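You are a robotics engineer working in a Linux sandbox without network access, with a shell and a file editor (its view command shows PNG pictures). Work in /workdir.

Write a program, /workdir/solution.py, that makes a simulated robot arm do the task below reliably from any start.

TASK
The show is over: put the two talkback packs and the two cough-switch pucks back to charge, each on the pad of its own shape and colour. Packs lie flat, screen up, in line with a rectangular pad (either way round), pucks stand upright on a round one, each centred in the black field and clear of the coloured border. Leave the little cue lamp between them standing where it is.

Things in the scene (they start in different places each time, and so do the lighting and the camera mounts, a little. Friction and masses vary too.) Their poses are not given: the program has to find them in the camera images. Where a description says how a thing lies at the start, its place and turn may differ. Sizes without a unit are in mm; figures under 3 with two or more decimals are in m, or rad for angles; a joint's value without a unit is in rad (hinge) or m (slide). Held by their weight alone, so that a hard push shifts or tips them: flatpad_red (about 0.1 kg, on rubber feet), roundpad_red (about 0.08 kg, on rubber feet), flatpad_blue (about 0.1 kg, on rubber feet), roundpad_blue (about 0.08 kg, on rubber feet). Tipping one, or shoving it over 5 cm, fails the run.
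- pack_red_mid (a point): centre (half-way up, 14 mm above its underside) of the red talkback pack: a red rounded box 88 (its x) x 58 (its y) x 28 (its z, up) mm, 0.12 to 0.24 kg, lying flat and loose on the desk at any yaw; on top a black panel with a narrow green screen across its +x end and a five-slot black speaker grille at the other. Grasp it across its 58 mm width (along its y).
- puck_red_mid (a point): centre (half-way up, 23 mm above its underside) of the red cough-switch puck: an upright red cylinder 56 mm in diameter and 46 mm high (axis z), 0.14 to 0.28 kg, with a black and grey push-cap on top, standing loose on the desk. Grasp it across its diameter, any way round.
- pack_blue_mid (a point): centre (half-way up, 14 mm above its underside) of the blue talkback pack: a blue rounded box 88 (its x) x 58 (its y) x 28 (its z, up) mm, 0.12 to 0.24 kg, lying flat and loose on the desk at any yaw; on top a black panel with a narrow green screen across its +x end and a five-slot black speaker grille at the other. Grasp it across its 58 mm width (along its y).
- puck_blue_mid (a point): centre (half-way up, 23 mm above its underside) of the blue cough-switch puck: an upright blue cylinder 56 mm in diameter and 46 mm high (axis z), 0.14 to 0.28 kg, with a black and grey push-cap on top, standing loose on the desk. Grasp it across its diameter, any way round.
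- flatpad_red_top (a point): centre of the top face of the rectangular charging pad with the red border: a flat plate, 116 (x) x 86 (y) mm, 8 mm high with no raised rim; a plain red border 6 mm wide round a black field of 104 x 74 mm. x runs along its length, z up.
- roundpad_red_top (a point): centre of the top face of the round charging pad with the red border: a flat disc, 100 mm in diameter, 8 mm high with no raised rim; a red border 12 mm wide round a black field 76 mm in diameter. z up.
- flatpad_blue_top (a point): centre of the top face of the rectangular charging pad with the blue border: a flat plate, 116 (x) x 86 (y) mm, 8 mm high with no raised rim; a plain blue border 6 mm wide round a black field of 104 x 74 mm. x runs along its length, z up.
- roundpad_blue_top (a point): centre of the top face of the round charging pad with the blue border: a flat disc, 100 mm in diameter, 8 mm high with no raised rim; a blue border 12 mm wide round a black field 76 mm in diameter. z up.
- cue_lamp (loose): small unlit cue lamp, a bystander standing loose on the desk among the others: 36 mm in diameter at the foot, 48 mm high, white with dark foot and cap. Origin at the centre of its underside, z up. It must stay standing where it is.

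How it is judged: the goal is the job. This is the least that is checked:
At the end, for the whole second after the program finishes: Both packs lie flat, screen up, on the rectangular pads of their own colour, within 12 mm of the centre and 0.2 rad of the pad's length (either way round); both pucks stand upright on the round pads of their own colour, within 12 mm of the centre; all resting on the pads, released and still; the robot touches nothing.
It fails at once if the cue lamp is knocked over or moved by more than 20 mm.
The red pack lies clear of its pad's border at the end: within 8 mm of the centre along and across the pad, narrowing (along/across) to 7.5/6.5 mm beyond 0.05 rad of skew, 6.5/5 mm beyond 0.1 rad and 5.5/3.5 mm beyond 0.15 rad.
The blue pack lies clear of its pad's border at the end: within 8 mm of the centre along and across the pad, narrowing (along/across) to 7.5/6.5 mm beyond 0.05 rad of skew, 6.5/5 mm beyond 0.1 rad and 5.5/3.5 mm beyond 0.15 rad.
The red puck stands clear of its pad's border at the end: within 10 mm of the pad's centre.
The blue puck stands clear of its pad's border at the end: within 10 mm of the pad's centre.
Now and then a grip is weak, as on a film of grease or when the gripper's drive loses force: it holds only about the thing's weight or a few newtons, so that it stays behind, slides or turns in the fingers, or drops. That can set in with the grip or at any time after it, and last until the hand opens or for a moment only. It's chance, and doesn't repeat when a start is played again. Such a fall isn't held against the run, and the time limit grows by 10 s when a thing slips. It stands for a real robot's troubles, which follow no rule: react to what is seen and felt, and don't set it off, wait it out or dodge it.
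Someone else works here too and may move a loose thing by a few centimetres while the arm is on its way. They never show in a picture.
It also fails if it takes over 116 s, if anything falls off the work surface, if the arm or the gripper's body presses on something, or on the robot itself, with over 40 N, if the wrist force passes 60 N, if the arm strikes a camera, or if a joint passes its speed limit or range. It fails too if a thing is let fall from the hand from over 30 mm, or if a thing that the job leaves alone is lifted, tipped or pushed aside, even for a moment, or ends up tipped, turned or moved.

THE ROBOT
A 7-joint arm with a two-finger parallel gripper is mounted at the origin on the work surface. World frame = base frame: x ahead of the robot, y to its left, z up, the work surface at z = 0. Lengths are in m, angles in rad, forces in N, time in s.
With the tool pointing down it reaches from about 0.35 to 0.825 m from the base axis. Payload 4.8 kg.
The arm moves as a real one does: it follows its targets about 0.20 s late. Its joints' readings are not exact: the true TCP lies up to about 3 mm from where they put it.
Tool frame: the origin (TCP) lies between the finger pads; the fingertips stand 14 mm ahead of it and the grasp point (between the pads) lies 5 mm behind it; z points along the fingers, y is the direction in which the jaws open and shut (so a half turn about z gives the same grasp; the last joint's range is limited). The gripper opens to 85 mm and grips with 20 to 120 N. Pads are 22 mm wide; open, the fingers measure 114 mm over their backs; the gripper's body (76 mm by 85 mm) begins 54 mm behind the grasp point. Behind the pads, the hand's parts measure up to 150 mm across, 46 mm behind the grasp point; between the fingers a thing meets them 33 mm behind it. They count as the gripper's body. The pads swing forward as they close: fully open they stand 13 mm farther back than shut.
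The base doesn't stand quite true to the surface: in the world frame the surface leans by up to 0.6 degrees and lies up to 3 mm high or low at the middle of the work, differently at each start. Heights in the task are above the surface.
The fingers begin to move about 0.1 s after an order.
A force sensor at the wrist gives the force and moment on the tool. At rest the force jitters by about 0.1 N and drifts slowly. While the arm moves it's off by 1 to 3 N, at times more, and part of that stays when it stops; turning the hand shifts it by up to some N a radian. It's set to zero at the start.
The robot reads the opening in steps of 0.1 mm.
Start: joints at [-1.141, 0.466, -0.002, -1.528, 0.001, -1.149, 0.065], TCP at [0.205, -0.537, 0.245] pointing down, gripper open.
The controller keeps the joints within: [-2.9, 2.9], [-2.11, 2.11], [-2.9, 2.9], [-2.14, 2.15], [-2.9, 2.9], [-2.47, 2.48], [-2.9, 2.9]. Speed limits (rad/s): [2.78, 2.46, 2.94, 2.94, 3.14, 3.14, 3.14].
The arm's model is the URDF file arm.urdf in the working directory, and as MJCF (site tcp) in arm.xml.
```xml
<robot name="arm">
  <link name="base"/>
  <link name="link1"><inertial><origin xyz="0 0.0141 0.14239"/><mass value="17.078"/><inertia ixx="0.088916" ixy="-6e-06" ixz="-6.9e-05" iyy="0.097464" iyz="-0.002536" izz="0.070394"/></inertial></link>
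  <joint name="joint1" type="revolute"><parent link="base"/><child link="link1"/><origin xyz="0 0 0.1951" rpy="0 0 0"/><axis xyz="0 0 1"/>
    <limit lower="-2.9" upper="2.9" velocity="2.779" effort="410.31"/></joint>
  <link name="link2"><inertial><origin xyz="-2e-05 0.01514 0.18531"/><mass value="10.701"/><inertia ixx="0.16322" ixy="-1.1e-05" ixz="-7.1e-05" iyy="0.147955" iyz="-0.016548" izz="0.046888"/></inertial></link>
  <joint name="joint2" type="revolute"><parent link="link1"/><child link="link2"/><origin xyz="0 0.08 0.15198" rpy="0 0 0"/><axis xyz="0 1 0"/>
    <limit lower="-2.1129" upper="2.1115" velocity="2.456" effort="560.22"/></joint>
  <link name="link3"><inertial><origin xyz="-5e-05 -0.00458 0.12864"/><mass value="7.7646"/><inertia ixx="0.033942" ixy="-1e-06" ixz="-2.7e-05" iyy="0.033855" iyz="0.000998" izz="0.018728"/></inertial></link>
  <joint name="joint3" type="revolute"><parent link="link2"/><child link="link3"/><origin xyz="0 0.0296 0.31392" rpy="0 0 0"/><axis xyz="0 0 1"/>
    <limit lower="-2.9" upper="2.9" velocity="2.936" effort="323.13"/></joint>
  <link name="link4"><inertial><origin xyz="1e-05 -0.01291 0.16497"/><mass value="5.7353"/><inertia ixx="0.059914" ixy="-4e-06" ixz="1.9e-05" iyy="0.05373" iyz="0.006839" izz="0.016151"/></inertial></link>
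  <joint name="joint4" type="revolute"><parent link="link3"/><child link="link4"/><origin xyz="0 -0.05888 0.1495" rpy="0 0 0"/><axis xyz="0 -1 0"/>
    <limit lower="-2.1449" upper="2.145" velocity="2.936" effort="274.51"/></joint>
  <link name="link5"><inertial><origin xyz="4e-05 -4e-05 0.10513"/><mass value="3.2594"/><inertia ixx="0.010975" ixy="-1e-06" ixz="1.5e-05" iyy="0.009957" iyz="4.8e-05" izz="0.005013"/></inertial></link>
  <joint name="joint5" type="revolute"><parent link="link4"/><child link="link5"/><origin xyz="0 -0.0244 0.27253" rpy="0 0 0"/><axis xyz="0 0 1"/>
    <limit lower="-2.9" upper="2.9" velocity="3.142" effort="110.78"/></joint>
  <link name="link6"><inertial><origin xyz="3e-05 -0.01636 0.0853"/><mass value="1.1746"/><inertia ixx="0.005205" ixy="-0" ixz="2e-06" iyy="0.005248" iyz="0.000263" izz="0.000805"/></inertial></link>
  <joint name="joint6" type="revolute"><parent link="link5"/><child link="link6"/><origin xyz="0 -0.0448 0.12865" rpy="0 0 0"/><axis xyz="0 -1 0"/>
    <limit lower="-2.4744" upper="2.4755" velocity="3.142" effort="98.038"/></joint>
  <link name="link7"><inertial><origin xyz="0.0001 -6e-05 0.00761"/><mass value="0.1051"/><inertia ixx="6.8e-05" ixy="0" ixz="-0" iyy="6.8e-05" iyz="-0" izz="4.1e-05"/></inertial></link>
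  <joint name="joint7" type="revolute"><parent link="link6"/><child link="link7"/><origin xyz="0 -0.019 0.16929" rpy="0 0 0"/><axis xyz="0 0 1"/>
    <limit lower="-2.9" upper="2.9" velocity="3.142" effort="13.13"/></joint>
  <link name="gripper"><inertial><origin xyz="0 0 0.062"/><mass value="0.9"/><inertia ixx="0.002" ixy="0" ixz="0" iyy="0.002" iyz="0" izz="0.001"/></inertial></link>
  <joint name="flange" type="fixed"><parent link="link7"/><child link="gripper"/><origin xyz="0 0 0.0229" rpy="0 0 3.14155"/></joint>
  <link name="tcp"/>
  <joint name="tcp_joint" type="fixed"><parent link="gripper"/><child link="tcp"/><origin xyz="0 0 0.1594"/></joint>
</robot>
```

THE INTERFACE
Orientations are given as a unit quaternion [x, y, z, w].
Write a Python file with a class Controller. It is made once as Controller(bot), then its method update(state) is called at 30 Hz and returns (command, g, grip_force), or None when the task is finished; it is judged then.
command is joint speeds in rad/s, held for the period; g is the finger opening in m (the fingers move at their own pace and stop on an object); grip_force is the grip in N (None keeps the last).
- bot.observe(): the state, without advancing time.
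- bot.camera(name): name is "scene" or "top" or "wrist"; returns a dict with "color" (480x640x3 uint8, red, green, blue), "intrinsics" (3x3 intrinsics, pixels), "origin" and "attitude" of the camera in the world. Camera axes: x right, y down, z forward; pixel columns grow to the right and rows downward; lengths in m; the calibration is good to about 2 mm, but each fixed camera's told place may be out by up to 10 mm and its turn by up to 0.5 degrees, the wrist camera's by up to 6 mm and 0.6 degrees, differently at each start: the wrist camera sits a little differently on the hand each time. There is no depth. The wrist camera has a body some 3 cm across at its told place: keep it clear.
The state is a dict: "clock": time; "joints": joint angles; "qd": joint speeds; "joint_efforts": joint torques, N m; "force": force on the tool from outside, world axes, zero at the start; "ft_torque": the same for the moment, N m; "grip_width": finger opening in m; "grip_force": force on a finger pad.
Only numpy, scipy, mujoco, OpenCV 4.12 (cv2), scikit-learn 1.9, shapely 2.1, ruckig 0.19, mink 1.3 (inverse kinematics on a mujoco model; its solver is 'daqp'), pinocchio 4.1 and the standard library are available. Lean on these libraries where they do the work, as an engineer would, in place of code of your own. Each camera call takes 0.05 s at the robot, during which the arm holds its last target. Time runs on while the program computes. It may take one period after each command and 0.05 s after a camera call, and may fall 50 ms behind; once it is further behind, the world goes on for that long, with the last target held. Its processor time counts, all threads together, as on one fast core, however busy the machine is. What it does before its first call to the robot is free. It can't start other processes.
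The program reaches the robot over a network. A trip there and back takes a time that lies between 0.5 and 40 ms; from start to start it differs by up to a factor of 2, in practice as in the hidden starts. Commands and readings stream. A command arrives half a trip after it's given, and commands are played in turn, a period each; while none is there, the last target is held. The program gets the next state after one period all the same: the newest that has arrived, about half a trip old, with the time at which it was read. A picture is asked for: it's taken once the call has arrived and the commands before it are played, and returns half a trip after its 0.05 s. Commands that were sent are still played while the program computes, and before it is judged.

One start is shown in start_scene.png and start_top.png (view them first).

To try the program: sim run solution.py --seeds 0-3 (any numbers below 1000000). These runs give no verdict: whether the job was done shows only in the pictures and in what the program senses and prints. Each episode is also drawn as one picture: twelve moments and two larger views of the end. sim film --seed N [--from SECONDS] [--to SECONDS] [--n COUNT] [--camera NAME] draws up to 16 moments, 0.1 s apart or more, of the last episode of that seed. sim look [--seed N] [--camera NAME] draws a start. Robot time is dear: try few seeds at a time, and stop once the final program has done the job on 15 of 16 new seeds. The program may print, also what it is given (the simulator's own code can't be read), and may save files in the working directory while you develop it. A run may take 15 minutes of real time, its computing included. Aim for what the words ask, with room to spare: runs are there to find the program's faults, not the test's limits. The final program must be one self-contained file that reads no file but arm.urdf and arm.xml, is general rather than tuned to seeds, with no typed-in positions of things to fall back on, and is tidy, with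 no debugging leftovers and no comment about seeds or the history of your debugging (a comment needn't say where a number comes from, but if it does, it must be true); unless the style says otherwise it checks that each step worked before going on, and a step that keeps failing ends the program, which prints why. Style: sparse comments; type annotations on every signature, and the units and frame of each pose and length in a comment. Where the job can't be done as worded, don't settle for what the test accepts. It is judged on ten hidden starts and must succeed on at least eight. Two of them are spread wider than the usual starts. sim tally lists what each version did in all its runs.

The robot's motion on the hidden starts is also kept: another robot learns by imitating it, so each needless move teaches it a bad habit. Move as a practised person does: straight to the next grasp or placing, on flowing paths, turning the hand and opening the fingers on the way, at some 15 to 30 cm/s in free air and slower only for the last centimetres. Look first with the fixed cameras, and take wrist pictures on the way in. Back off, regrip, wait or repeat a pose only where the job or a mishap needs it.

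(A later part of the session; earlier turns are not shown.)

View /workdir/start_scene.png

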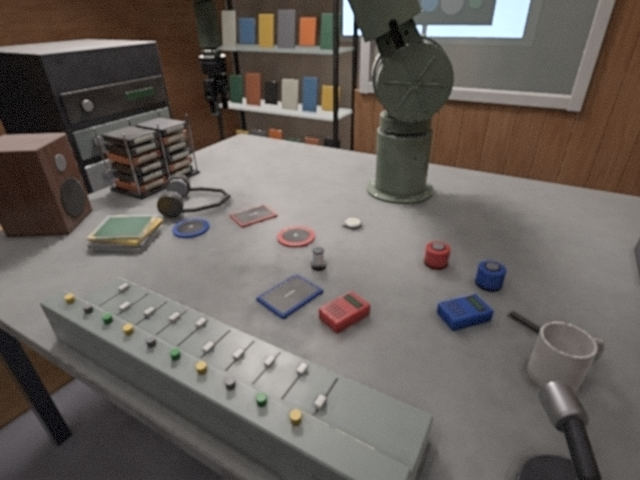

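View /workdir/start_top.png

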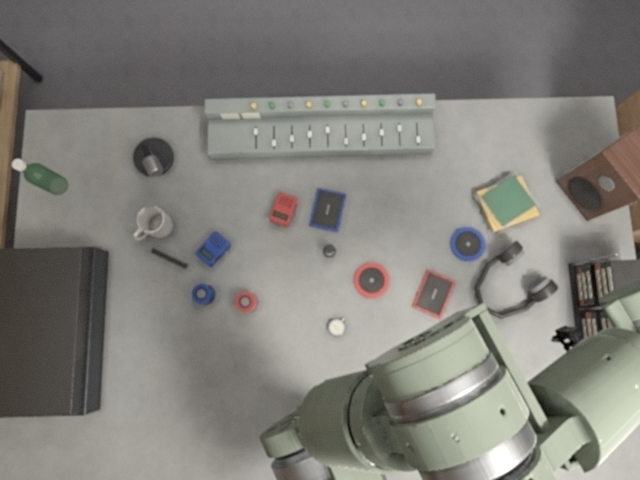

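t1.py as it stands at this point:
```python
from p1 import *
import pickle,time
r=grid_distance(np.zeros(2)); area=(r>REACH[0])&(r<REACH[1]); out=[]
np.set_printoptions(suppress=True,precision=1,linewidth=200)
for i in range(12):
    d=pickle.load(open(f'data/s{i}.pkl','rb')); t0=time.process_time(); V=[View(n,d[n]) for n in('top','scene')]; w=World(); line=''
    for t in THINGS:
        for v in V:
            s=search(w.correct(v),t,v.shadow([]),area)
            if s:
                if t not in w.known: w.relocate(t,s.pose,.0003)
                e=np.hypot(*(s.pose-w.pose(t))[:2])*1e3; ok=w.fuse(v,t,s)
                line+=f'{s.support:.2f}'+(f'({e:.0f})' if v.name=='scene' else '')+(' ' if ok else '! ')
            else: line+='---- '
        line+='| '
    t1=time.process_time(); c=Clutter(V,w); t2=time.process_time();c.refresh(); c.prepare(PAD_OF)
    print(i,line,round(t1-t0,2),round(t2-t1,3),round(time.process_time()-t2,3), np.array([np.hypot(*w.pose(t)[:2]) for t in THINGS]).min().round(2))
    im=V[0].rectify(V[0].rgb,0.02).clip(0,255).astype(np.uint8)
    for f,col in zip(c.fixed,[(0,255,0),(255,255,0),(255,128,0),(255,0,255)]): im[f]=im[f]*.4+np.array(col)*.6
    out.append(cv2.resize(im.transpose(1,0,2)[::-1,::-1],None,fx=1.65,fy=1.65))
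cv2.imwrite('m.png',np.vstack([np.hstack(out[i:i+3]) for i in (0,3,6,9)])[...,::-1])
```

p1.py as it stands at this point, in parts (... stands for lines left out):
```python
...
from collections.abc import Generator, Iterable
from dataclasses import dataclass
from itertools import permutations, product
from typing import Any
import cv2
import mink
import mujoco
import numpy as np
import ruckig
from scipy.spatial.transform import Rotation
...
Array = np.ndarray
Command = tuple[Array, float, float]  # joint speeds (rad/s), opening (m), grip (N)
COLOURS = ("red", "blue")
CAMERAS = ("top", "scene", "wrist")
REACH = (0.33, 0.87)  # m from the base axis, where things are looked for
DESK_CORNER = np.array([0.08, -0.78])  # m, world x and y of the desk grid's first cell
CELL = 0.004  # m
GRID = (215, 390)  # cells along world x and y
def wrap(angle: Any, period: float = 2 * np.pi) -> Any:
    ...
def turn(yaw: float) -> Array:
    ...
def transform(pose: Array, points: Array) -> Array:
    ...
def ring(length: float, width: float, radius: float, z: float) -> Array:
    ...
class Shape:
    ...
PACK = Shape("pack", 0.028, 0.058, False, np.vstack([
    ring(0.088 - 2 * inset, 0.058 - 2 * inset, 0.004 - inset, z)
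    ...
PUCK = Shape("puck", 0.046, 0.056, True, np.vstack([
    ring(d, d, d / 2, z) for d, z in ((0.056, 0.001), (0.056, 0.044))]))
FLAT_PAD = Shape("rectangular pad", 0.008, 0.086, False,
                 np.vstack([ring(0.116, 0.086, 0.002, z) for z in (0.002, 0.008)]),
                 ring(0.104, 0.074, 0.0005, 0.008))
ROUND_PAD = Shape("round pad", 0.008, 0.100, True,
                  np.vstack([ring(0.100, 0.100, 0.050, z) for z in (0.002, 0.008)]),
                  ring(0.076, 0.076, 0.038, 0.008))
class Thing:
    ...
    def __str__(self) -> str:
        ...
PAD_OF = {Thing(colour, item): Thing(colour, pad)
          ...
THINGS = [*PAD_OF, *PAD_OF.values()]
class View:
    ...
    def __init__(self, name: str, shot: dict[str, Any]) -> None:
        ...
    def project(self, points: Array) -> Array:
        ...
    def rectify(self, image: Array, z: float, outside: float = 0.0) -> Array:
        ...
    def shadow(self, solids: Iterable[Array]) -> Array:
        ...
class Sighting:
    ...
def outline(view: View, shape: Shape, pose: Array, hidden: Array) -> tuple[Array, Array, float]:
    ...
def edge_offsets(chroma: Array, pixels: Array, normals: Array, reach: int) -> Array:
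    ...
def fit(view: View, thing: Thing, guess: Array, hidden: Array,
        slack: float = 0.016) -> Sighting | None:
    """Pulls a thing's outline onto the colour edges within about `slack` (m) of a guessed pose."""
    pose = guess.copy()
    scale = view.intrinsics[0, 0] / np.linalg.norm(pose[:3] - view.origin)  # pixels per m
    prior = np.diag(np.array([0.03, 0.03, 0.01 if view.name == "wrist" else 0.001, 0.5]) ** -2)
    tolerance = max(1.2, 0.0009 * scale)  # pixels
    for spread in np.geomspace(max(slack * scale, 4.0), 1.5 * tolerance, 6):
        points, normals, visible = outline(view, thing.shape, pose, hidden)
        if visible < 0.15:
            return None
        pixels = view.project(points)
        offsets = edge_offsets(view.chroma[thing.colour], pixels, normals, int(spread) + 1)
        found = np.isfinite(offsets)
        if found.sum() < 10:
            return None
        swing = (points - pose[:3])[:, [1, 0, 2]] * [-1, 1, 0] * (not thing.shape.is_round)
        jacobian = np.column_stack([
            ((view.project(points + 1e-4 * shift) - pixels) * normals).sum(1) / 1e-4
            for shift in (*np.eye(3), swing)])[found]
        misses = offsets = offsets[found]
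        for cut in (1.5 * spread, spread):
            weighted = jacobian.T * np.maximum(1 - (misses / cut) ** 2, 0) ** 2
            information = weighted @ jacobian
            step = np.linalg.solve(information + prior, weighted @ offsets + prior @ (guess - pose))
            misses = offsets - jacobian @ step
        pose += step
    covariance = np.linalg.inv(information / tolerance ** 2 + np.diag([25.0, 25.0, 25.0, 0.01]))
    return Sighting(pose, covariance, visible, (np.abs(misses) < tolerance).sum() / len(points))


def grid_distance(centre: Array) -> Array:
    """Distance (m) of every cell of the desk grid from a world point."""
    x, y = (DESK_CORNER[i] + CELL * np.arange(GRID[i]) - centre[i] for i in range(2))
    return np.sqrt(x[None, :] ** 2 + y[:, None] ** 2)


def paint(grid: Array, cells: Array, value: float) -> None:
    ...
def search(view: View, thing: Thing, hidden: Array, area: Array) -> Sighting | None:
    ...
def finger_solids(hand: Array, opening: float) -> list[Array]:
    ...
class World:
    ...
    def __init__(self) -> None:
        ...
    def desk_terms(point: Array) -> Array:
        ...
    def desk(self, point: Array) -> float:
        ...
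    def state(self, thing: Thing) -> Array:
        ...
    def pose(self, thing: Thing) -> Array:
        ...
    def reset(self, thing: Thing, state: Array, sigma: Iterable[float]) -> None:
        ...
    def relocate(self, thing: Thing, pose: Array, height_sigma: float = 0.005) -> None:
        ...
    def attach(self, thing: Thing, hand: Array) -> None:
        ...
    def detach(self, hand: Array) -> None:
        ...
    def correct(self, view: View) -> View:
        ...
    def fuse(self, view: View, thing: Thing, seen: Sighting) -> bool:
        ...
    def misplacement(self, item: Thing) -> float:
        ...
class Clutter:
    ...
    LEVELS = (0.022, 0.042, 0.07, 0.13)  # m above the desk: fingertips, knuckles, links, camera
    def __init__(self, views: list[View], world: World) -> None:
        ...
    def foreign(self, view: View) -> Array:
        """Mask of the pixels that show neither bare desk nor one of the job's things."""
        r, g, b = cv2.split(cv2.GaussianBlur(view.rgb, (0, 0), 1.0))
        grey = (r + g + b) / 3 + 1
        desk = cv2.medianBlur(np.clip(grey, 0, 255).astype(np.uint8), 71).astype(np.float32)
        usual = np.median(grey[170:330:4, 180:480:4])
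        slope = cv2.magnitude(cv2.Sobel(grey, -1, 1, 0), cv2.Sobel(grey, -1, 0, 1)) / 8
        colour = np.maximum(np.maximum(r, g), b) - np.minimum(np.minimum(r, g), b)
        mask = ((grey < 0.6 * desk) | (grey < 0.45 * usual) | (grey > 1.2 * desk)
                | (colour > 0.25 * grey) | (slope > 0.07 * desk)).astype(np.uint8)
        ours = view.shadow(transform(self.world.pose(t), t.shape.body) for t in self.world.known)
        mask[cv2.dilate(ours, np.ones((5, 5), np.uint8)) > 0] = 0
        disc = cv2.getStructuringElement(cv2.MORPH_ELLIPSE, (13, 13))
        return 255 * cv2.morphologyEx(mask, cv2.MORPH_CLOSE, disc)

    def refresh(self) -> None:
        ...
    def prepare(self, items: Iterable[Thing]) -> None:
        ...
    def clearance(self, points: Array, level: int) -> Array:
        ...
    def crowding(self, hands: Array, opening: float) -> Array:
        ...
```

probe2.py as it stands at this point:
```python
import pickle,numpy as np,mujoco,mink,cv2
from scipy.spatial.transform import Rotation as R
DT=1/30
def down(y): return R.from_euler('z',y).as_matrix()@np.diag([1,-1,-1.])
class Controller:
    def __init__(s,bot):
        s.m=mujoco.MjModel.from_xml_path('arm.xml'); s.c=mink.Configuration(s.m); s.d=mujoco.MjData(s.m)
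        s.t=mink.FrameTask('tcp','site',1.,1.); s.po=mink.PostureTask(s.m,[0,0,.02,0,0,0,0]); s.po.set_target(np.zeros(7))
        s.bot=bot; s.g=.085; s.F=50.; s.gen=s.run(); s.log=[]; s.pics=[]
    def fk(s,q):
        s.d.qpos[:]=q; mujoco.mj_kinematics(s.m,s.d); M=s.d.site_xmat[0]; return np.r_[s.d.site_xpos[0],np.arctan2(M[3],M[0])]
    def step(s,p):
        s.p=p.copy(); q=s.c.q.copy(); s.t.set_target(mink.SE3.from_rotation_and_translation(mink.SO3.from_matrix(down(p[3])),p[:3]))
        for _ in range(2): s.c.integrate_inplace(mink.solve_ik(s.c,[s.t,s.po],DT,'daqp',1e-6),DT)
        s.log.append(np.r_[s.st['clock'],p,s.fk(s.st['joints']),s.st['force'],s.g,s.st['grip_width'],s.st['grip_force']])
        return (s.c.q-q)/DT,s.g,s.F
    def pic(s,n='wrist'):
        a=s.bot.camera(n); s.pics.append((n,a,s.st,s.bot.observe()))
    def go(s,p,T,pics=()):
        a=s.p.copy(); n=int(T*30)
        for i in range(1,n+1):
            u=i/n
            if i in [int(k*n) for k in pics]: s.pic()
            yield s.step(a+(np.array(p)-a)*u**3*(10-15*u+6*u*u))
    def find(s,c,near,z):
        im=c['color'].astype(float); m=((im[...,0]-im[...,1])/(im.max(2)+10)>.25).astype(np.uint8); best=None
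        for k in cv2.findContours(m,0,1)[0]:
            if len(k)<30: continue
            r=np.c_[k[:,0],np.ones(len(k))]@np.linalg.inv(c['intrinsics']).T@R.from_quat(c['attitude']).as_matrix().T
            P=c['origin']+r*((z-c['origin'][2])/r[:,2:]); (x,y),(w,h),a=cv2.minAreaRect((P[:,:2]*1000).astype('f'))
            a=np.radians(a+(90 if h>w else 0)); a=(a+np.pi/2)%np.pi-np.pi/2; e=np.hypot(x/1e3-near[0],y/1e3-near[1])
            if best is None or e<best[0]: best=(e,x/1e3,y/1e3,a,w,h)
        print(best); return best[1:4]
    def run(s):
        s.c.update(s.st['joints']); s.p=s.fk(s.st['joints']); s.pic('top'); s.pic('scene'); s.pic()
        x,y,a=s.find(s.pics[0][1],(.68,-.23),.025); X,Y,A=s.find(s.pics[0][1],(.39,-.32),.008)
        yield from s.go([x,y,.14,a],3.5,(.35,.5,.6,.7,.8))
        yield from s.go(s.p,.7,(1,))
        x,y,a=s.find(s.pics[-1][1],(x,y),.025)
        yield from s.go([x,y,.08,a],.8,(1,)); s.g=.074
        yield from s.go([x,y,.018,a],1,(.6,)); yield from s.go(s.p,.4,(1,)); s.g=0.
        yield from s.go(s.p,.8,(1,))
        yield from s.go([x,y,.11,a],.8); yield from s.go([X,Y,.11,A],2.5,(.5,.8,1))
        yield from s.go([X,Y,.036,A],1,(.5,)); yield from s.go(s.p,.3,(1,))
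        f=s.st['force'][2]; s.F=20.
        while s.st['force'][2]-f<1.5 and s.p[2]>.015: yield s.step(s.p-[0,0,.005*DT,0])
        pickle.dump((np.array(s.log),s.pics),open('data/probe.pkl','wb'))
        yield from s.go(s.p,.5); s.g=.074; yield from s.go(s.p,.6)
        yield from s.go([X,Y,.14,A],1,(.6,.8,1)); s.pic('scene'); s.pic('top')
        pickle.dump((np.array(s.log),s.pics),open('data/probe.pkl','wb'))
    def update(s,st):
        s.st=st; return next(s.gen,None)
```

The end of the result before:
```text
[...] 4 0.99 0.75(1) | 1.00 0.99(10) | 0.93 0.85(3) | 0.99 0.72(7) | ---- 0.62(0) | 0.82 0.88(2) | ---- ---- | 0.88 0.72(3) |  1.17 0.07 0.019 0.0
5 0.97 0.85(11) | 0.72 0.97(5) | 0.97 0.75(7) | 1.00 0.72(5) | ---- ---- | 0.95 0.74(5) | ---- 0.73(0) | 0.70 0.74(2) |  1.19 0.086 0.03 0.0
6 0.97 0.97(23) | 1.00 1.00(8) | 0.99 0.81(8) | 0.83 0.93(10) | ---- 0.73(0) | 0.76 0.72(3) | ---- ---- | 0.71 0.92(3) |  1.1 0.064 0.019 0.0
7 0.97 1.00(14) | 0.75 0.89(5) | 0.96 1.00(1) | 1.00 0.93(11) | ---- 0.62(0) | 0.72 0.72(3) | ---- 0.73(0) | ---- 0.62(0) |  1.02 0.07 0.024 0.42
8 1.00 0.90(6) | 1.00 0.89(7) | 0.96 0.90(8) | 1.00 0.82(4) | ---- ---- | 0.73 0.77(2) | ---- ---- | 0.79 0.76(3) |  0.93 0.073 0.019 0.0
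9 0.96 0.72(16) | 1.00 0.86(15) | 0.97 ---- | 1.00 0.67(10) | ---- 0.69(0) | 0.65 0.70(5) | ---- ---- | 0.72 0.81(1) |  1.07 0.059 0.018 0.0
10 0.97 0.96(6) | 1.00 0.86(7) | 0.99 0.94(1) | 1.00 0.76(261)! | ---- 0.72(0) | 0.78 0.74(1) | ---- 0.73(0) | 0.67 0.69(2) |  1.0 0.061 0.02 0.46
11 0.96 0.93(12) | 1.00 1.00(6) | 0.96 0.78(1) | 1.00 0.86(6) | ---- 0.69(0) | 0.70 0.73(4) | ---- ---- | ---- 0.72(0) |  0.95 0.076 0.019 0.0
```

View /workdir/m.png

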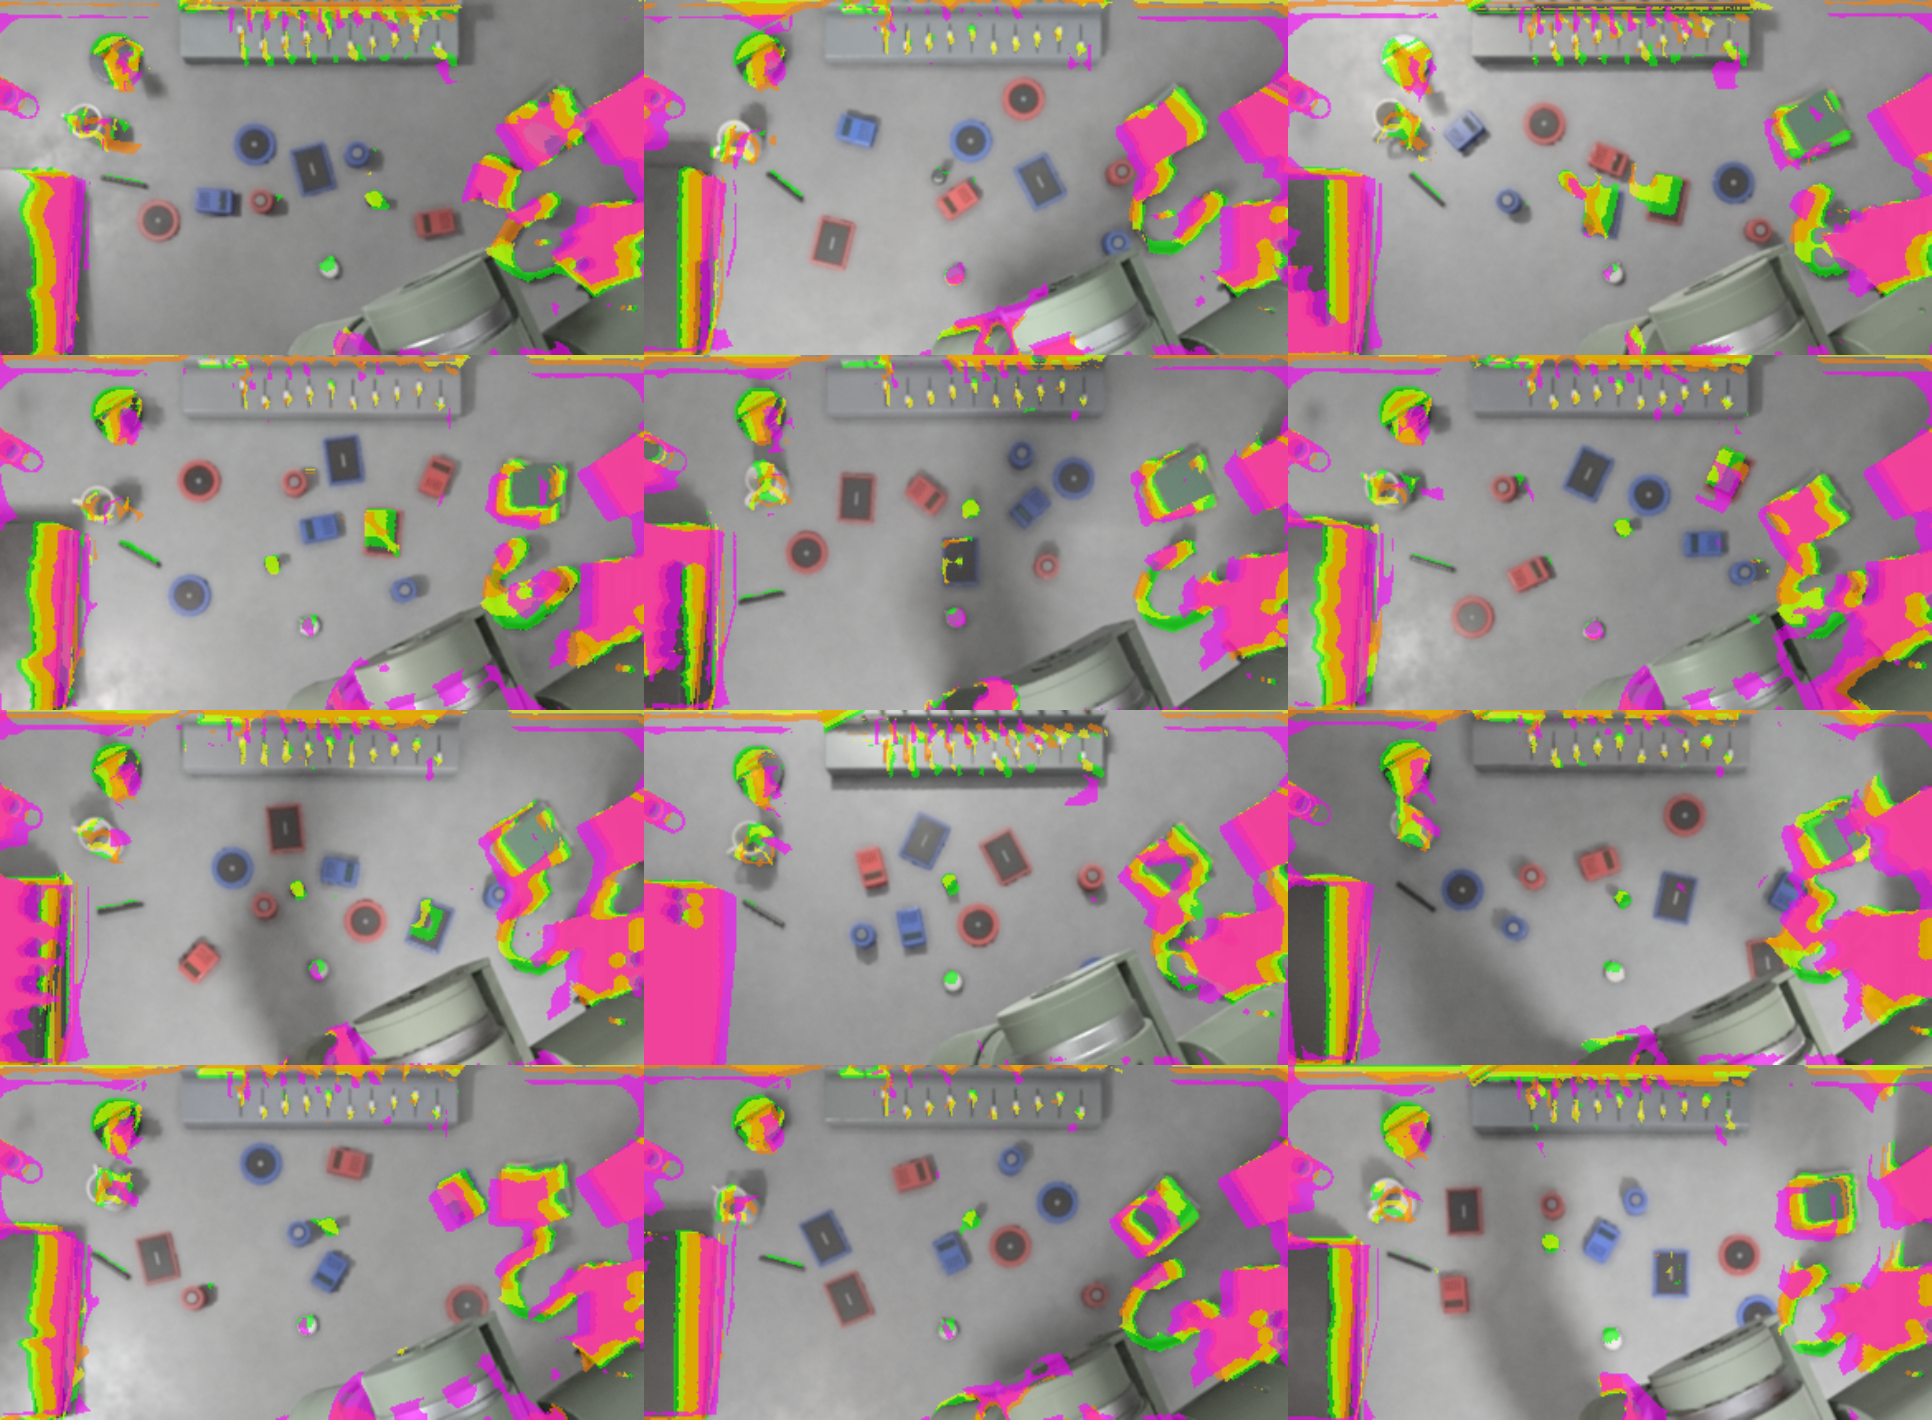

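```bash
cd /workdir; python - <<'E'
s=open('p1.py').read()
a=s.index('    pose = guess.copy()\n'); b=s.index('def grid_distance')
s=s[:a]+'''    start = np.append(guess, 0.0)  # the pose, and the pixels by which blur widens the colour
    unknown = start.copy()
    prior = np.diag(np.array([0.03, 0.03, 0.01 if view.name == "wrist" else 0.0003, 0.5,
                              0.2 if thing.shape.field is None else 1.0]) ** -2)
    scale = view.intrinsics[0, 0] / np.linalg.norm(guess[:3] - view.origin)  # pixels per m
    tolerance = max(1.2, 0.0009 * scale)  # pixels
    for spread in np.geomspace(max(slack * scale, 4.0), 1.5 * tolerance, 6):
        points, normals, visible = outline(view, thing.shape, unknown[:4], hidden)
        if visible < 0.15:
            return None
        pixels = view.project(points)
        offsets = edge_offsets(view.chroma[thing.colour], pixels + unknown[4] * normals, normals,
                               int(spread) + 1)
        found = np.isfinite(offsets)
        if found.sum() < 10:
            return None
        swing = (points - unknown[:3])[:, [1, 0, 2]] * [-1, 1, 0] * (not thing.shape.is_round)
        slopes = [((view.project(points + 1e-4 * shift) - pixels) * normals).sum(1) / 1e-4
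                  for shift in (*np.eye(3), swing)]
        jacobian = np.column_stack([*slopes, np.ones(len(points))])[found]
        misses = offsets = offsets[found]
        for cut in (1.5 * spread, spread):
            weighted = jacobian.T * np.maximum(1 - (misses / cut) ** 2, 0) ** 2
            information = weighted @ jacobian + prior
            step = np.linalg.solve(information, weighted @ offsets + prior @ (start - unknown))
            misses = offsets - jacobian @ step
        unknown += step
        unknown[4] = np.clip(unknown[4], -0.5, 2.0)
    return Sighting(unknown[:4], tolerance ** 2 * np.linalg.inv(information)[:4, :4], visible,
                    (np.abs(misses) < tolerance).sum() / len(points))


'''+s[b:]
s=s.replace('''        mask[cv2.dilate(ours, np.ones((5, 5), np.uint8)) > 0] = 0
''','''        # From the side, clutter may hide behind one of the job's things.
        mask[cv2.dilate(ours, np.ones((5, 5), np.uint8)) > 0] = view.name == "scene"
''').replace("(13, 13))","(9, 9))")
open('p1.py','w').write(s)
E
OMP_NUM_THREADS=1 python t1.py
cat > t2.py <<'E'
from p1 import *
import pickle,time
np.set_printoptions(suppress=True,precision=1,linewidth=200)
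L,P=pickle.load(open('data/probe.pkl','rb'))
r=grid_distance(np.zeros(2)); area=(r>REACH[0])&(r<REACH[1])
V=[View(n,a) for n,a,*_ in P]; w=World()
for t in THINGS:
    for v in V[:2]:
        s=search(w.correct(v),t,v.shadow([]),area)
        if s:
            if t not in w.known: w.relocate(t,s.pose,.0003)
            w.fuse(v,t,s)
mp=np.array([0.06614754,-0.01477283,-0.12937018]); mR=np.array([[6.06e-04,-9.65358902e-01,-2.60924936e-01],[1,5.37e-04,3.37e-04],[-1.86e-04,-2.60925088e-01,9.65359034e-01]])
pk=THINGS[0]; out=[]
for i,(v,p) in enumerate(zip(V,P)):
    if v.name!='wrist': continue
    Rt=v.told_axes@mR.T; hand=np.r_[v.told_origin-Rt@mp,np.arctan2(Rt[1,0],Rt[0,0])]; g=p[2]['grip_width']
    if g<.06 and not w.held: w.attach(pk,hand)
    if g>.06 and w.held: w.detach(hand)
    w.hand=hand; w.correct(v); im=p[1]['color'].copy()
    print(i,hand*1e3, round(p[3]['clock']-p[2]['clock'],3))
    for t in THINGS:
        hid=v.shadow(finger_solids(hand,g)+([transform(w.pose(w.held),w.held.shape.body)] if w.held and t!=w.held else []))
        t0=time.process_time(); s=fit(v,t,w.pose(t),hid,.008 if i>6 else .02); t0=time.process_time()-t0
        if s:
            for q in v.project(outline(v,t.shape,s.pose,hid)[0]): cv2.circle(im,tuple(np.round(q).astype(int)),1,(0,255,0),-1)
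            e=(s.pose-w.pose(t))*1e3; print('    ',t,round(s.visible,2),round(s.support,2),e,np.sqrt(np.diag(s.covariance))*1e3,s.support>.6 and w.fuse(v,t,s),round(t0*1e3,1))
    im[v.shadow(finger_solids(hand,g))>0,1]+=30; out.append(im)
print(w.mean[:21]*1e3,w.state(pk)*1e3,w.misplacement(pk))
out=[out[i] for i in (4,7,10,13,14,18)]
cv2.imwrite('m2.png',np.vstack([np.hstack(out[i:i+3]) for i in (0,3)])[...,::-1])
E
OMP_NUM_THREADS=1 python t2.py
```

View /workdir/m2.png

```text
0 0.96 0.96(19) | 1.00 1.00(19) | 0.99 0.96(2) | 1.00 1.00(6) | 0.90 ---- | 1.00 0.86(2) | 0.92 0.79(3) | 1.00 0.81(1) |  0.88 0.092 0.02 0.47
1 1.00 0.85(22) | 1.00 1.00(4) | 0.97 0.82(4) | 1.00 0.93(4) | 0.90 0.86(3) | 1.00 0.75(7) | 0.92 0.77(3) | 1.00 0.75(2) |  1.12 0.077 0.017 0.45
2 1.00 1.00(11) | 1.00 1.00(2) | 0.96 0.79(2) | 1.00 1.00(4) | 0.90 ---- | 1.00 0.81(2) | 0.93 0.56(5) | 1.00 0.72(2) |  0.89 0.067 0.018 0.43
3 0.99 0.94(23) | 1.00 1.00(16) | 0.99 0.79(1) | 1.00 0.96(8) | 0.91 ---- | 1.00 0.99(3) | 0.90 0.72(3) | 1.00 0.77(5) |  0.88 0.085 0.019 0.42
4 0.97 0.79(1) | 1.00 1.00(7) | 0.92 0.89(4) | 1.00 0.88(5) | 0.90 0.91(3) | 1.00 1.00(1) | 0.92 ---- | 1.00 0.73(4) |  0.97 0.072 0.019 0.44
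5 0.97 0.92(9) | 0.93 1.00(4) | 1.00 0.86(9) | 1.00 0.81(5) | 0.88 0.67(8) | 1.00 0.74(3) | 0.92 0.71(2) | 1.00 0.76(2) |  0.93 0.077 0.023 0.45
6 0.99 0.96(23) | 1.00 1.00(7) | 0.99 0.81(9) | 0.90 0.94(7) | 0.89 0.82(6) | 1.00 0.83(3) | 0.92 ---- | 1.00 0.90(2) |  1.02 0.068 0.021 0.44
7 0.97 1.00(14) | 1.00 1.00(5) | 0.96 1.00(0) | 1.00 1.00(8) | 0.91 0.76(4) | 1.00 0.78(3) | 0.91 0.77(2) | ---- 0.69(0) |  0.96 0.065 0.021 0.42
8 0.99 0.93(9) | 1.00 1.00(5) | 0.97 0.92(6) | 1.00 1.00(2) | 0.62 ---- | 1.00 0.90(4) | 0.92 ---- | 1.00 0.74(5) |  0.71 0.072 0.019 0.47
9 0.97 0.92(15) | 1.00 0.99(13) | 0.97 0.62(2) | 1.00 ---- | 0.91 0.77(2) | 0.74 0.68(3) | 0.91 0.62(2) | 1.00 0.74(1) |  1.1 0.064 0.019 0.44
10 0.96 0.97(6) | 1.00 0.93(4) | 0.99 0.96(1) | 1.00 0.90(261)! | 0.90 0.78(4) | 1.00 0.76(2) | 0.92 0.83(2) | 1.00 0.72(5) |  0.92 0.079 0.017 0.47
11 0.97 0.99(13) | 1.00 1.00(4) | 0.96 0.88(3) | 1.00 1.00(4) | 0.87 0.81(5) | 1.00 0.74(4) | 0.91 0.81(2) | 0.56 0.74(1) |  0.92 0.062 0.017 0.46
2 [  204.5  -536.9   244.6 -1206.8] 0.167
3 [  266.4  -502.    232.2 -1098. ] 0.058
4 [ 367.7 -438.7  206.8 -912.2] 0.067
5 [ 452.4 -387.2  185.8 -757. ] 0.058
     red pack 0.51 1.0 [-0.7  7.1 -0.1  5.6] [0.7 0.9 2.1 7.3] True 11.6
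6 [ 530.7 -346.9  168.5 -626.6] 0.067
     red pack 1.0 1.0 [-2.  -1.6 -0.7  0.8] [0.3 0.4 1.2 4.8] True 11.9
7 [ 596.6 -310.1  154.4 -508.1] 0.058
     red pack 1.0 1.0 [-0.8 -1.  -1.3  0.9] [0.2 0.3 1.3 5. ] True 11.7
8 [ 651.  -277.9  141.3 -410. ] 0.058
     red pack 1.0 0.97 [-3.5  0.  -5.8  1.2] [0.5 0.2 1.4 5.3] True 11.1
     red rectangular pad 0.19 1.0 [-1.3  1.  -1.6 -3.3] [ 7.   4.1 11.4 13. ] True 10.2
     blue rectangular pad 0.17 0.96 [-0.2  1.2  0.3  0.4] [35.6  9.8 11.2 10.1] True 9.8
9 [ 643.3 -275.6   88.7 -393.4] 0.058
     red pack 1.0 0.81 [-0.8 -0.3 -1.4  0.4] [0.6 0.2 1.2 5. ] True 13.3
10 [ 643.8 -279.6   66.5 -394.7] 0.058
     red pack 1.0 0.9 [ 0.5 -0.3  1.   0.1] [0.4 0.1 0.9 4.8] True 10.0
11 [ 642.  -279.7   19.3 -395.3] 0.058
     red pack 0.67 0.88 [ 0.6 -0.4  0.5 -0.8] [0.3 0.2 0.9 5.4] True 12.0
12 [ 642.2 -279.8   19.6 -395.4] 0.058
     red pack 0.4 0.93 [-1.4 -5.8  0.6  5.7] [ 0.4  0.4  1.  12.3] True 9.4
13 [ 603.  -237.5  112.4 -295.2] 0.058
     red pack 0.39 0.93 [-0.3 -0.6 -0.2 10. ] [ 0.4  0.4  1.1 12.5] True 9.6
     blue rectangular pad 0.33 0.98 [ 0.1  2.  -2.6 -3.2] [ 1.7  6.8 11.5  5.7] True 10.9
14 [ 538.9 -169.6  112.3 -132. ] 0.058
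     red pack 0.39 0.89 [ 0.  -0.2  0.3  7. ] [ 0.4  0.4  1.1 12.5] True 9.8
     blue pack 0.28 0.75 [-3.1 -0.4 -0.4 37.5] [ 3.1  7.  12.7 15.8] True 8.1
     red rectangular pad 0.15 1.0 [ 1.8 -0.2 -1.1  1.3] [ 2.6  2.8 14.7 16.6] True 11.5
     blue rectangular pad 0.35 1.0 [ 1.4 -0.1  0.3  1. ] [0.2 0.4 0.9 5.6] True 10.8
15 [ 520.2 -150.5  110.3  -86.3] 0.058
     red pack 0.39 0.82 [0.7 1.  3.3 8.1] [ 0.4  0.5  1.  13.2] True 9.8
     blue pack 0.46 0.97 [ -0.5   3.9  -7.4 -20.1] [0.5 1.  2.  7.8] True 8.9
     red rectangular pad 0.29 1.0 [ 1.6 -0.8  1.5 10.4] [0.2 0.4 1.7 6.1] True 10.0
     blue rectangular pad 0.26 1.0 [ 0.8 -0.5  0.7  1.2] [0.3 0.7 1.3 5.7] True 9.9
16 [ 522.2 -149.9  104.5  -83.1] 0.058
     red pack 0.39 0.82 [0.6 0.9 3.  2.4] [ 0.4  0.5  1.  13. ] True 9.6
     blue pack 0.4 0.97 [-1.5  3.8 -7.8 -7.2] [0.6 1.3 2.8 9.9] True 8.8
     red rectangular pad 0.27 1.0 [ 0.9 -0.4  0.9  5.9] [0.3 0.4 2.5 6.1] True 10.7
     blue rectangular pad 0.28 1.0 [ 0.5 -0.4  0.6  0.5] [0.2 0.6 1.2 5.7] True 11.0
17 [ 519.4 -148.9   36.5  -81.7] 0.067
     red pack 0.56 0.6 [ 5.2 -2.8  3.3  0.6] [ 0.3  0.5  0.9 12.4] False 10.0
     red rectangular pad 0.25 1.0 [ 0.6 -0.2  1.2  2.3] [0.3 0.3 1.  6.5] True 10.6
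18 [ 512.2 -147.5   53.7  -81.1] 0.058
     red pack 1.0 0.72 [ 1.  -1.6  6.9 -5. ] [0.7 0.1 1.  5.2] True 11.3
     blue pack 0.24 1.0 [  0.4   0.5   0.1 -14.4] [ 2.8  9.5 16.1 14. ] True 9.2
     red rectangular pad 0.81 0.76 [ 0.7 -0.3  0.9  2. ] [0.2 0.1 0.4 3.6] True 14.4
19 [ 517.  -148.6  102.8  -81.2] 0.067
     red pack 1.0 0.68 [-3.1  0.6  0.9  0.6] [0.8 0.2 1.4 5.9] True 10.5
     blue pack 0.43 1.0 [-0.7  2.6 -5.2 -4.3] [0.5 0.9 1.9 8.5] True 8.6
     red rectangular pad 0.96 0.89 [ 0.4 -0.   0.6  0.7] [0.2 0.1 0.4 2.9] True 12.0
     blue rectangular pad 0.23 1.0 [ 0.3 -0.5  0.9  1.3] [0.4 1.1 2.1 5.9] True 10.3
20 [ 518.7 -149.   132.3  -81.2] 0.058
     red pack 1.0 0.68 [-2.9  0.6  0.6  0.8] [0.8 0.2 1.6 6.1] True 10.4
     blue pack 0.69 0.92 [-0.4  2.  -4.4 -5.1] [0.4 0.7 1.5 5.8] True 8.9
     blue puck 0.35 0.96 [-2.6 -0.4  2.8  0. ] [  3.   1.   4. 600.] True 9.3
     red rectangular pad 0.98 0.9 [ 0.8  0.2  0.4 -0.2] [0.2 0.1 0.4 2.8] True 12.2
     blue rectangular pad 0.28 1.0 [ 0.3 -0.4  0.7 -0.2] [0.3 0.6 1.3 5.7] True 11.7
[ 1.1  3.8 -5.7 -2.8  0.6 -2.3 -1.   9.3 -6.5 -4.3 -2.6  3.8 -3.1 -6.   0.2  8.7  8.4  1.5  0.1 -3.   4.3] [ 516.4 -149.3    6.1  -78.6] 0.0032769882568253286
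```

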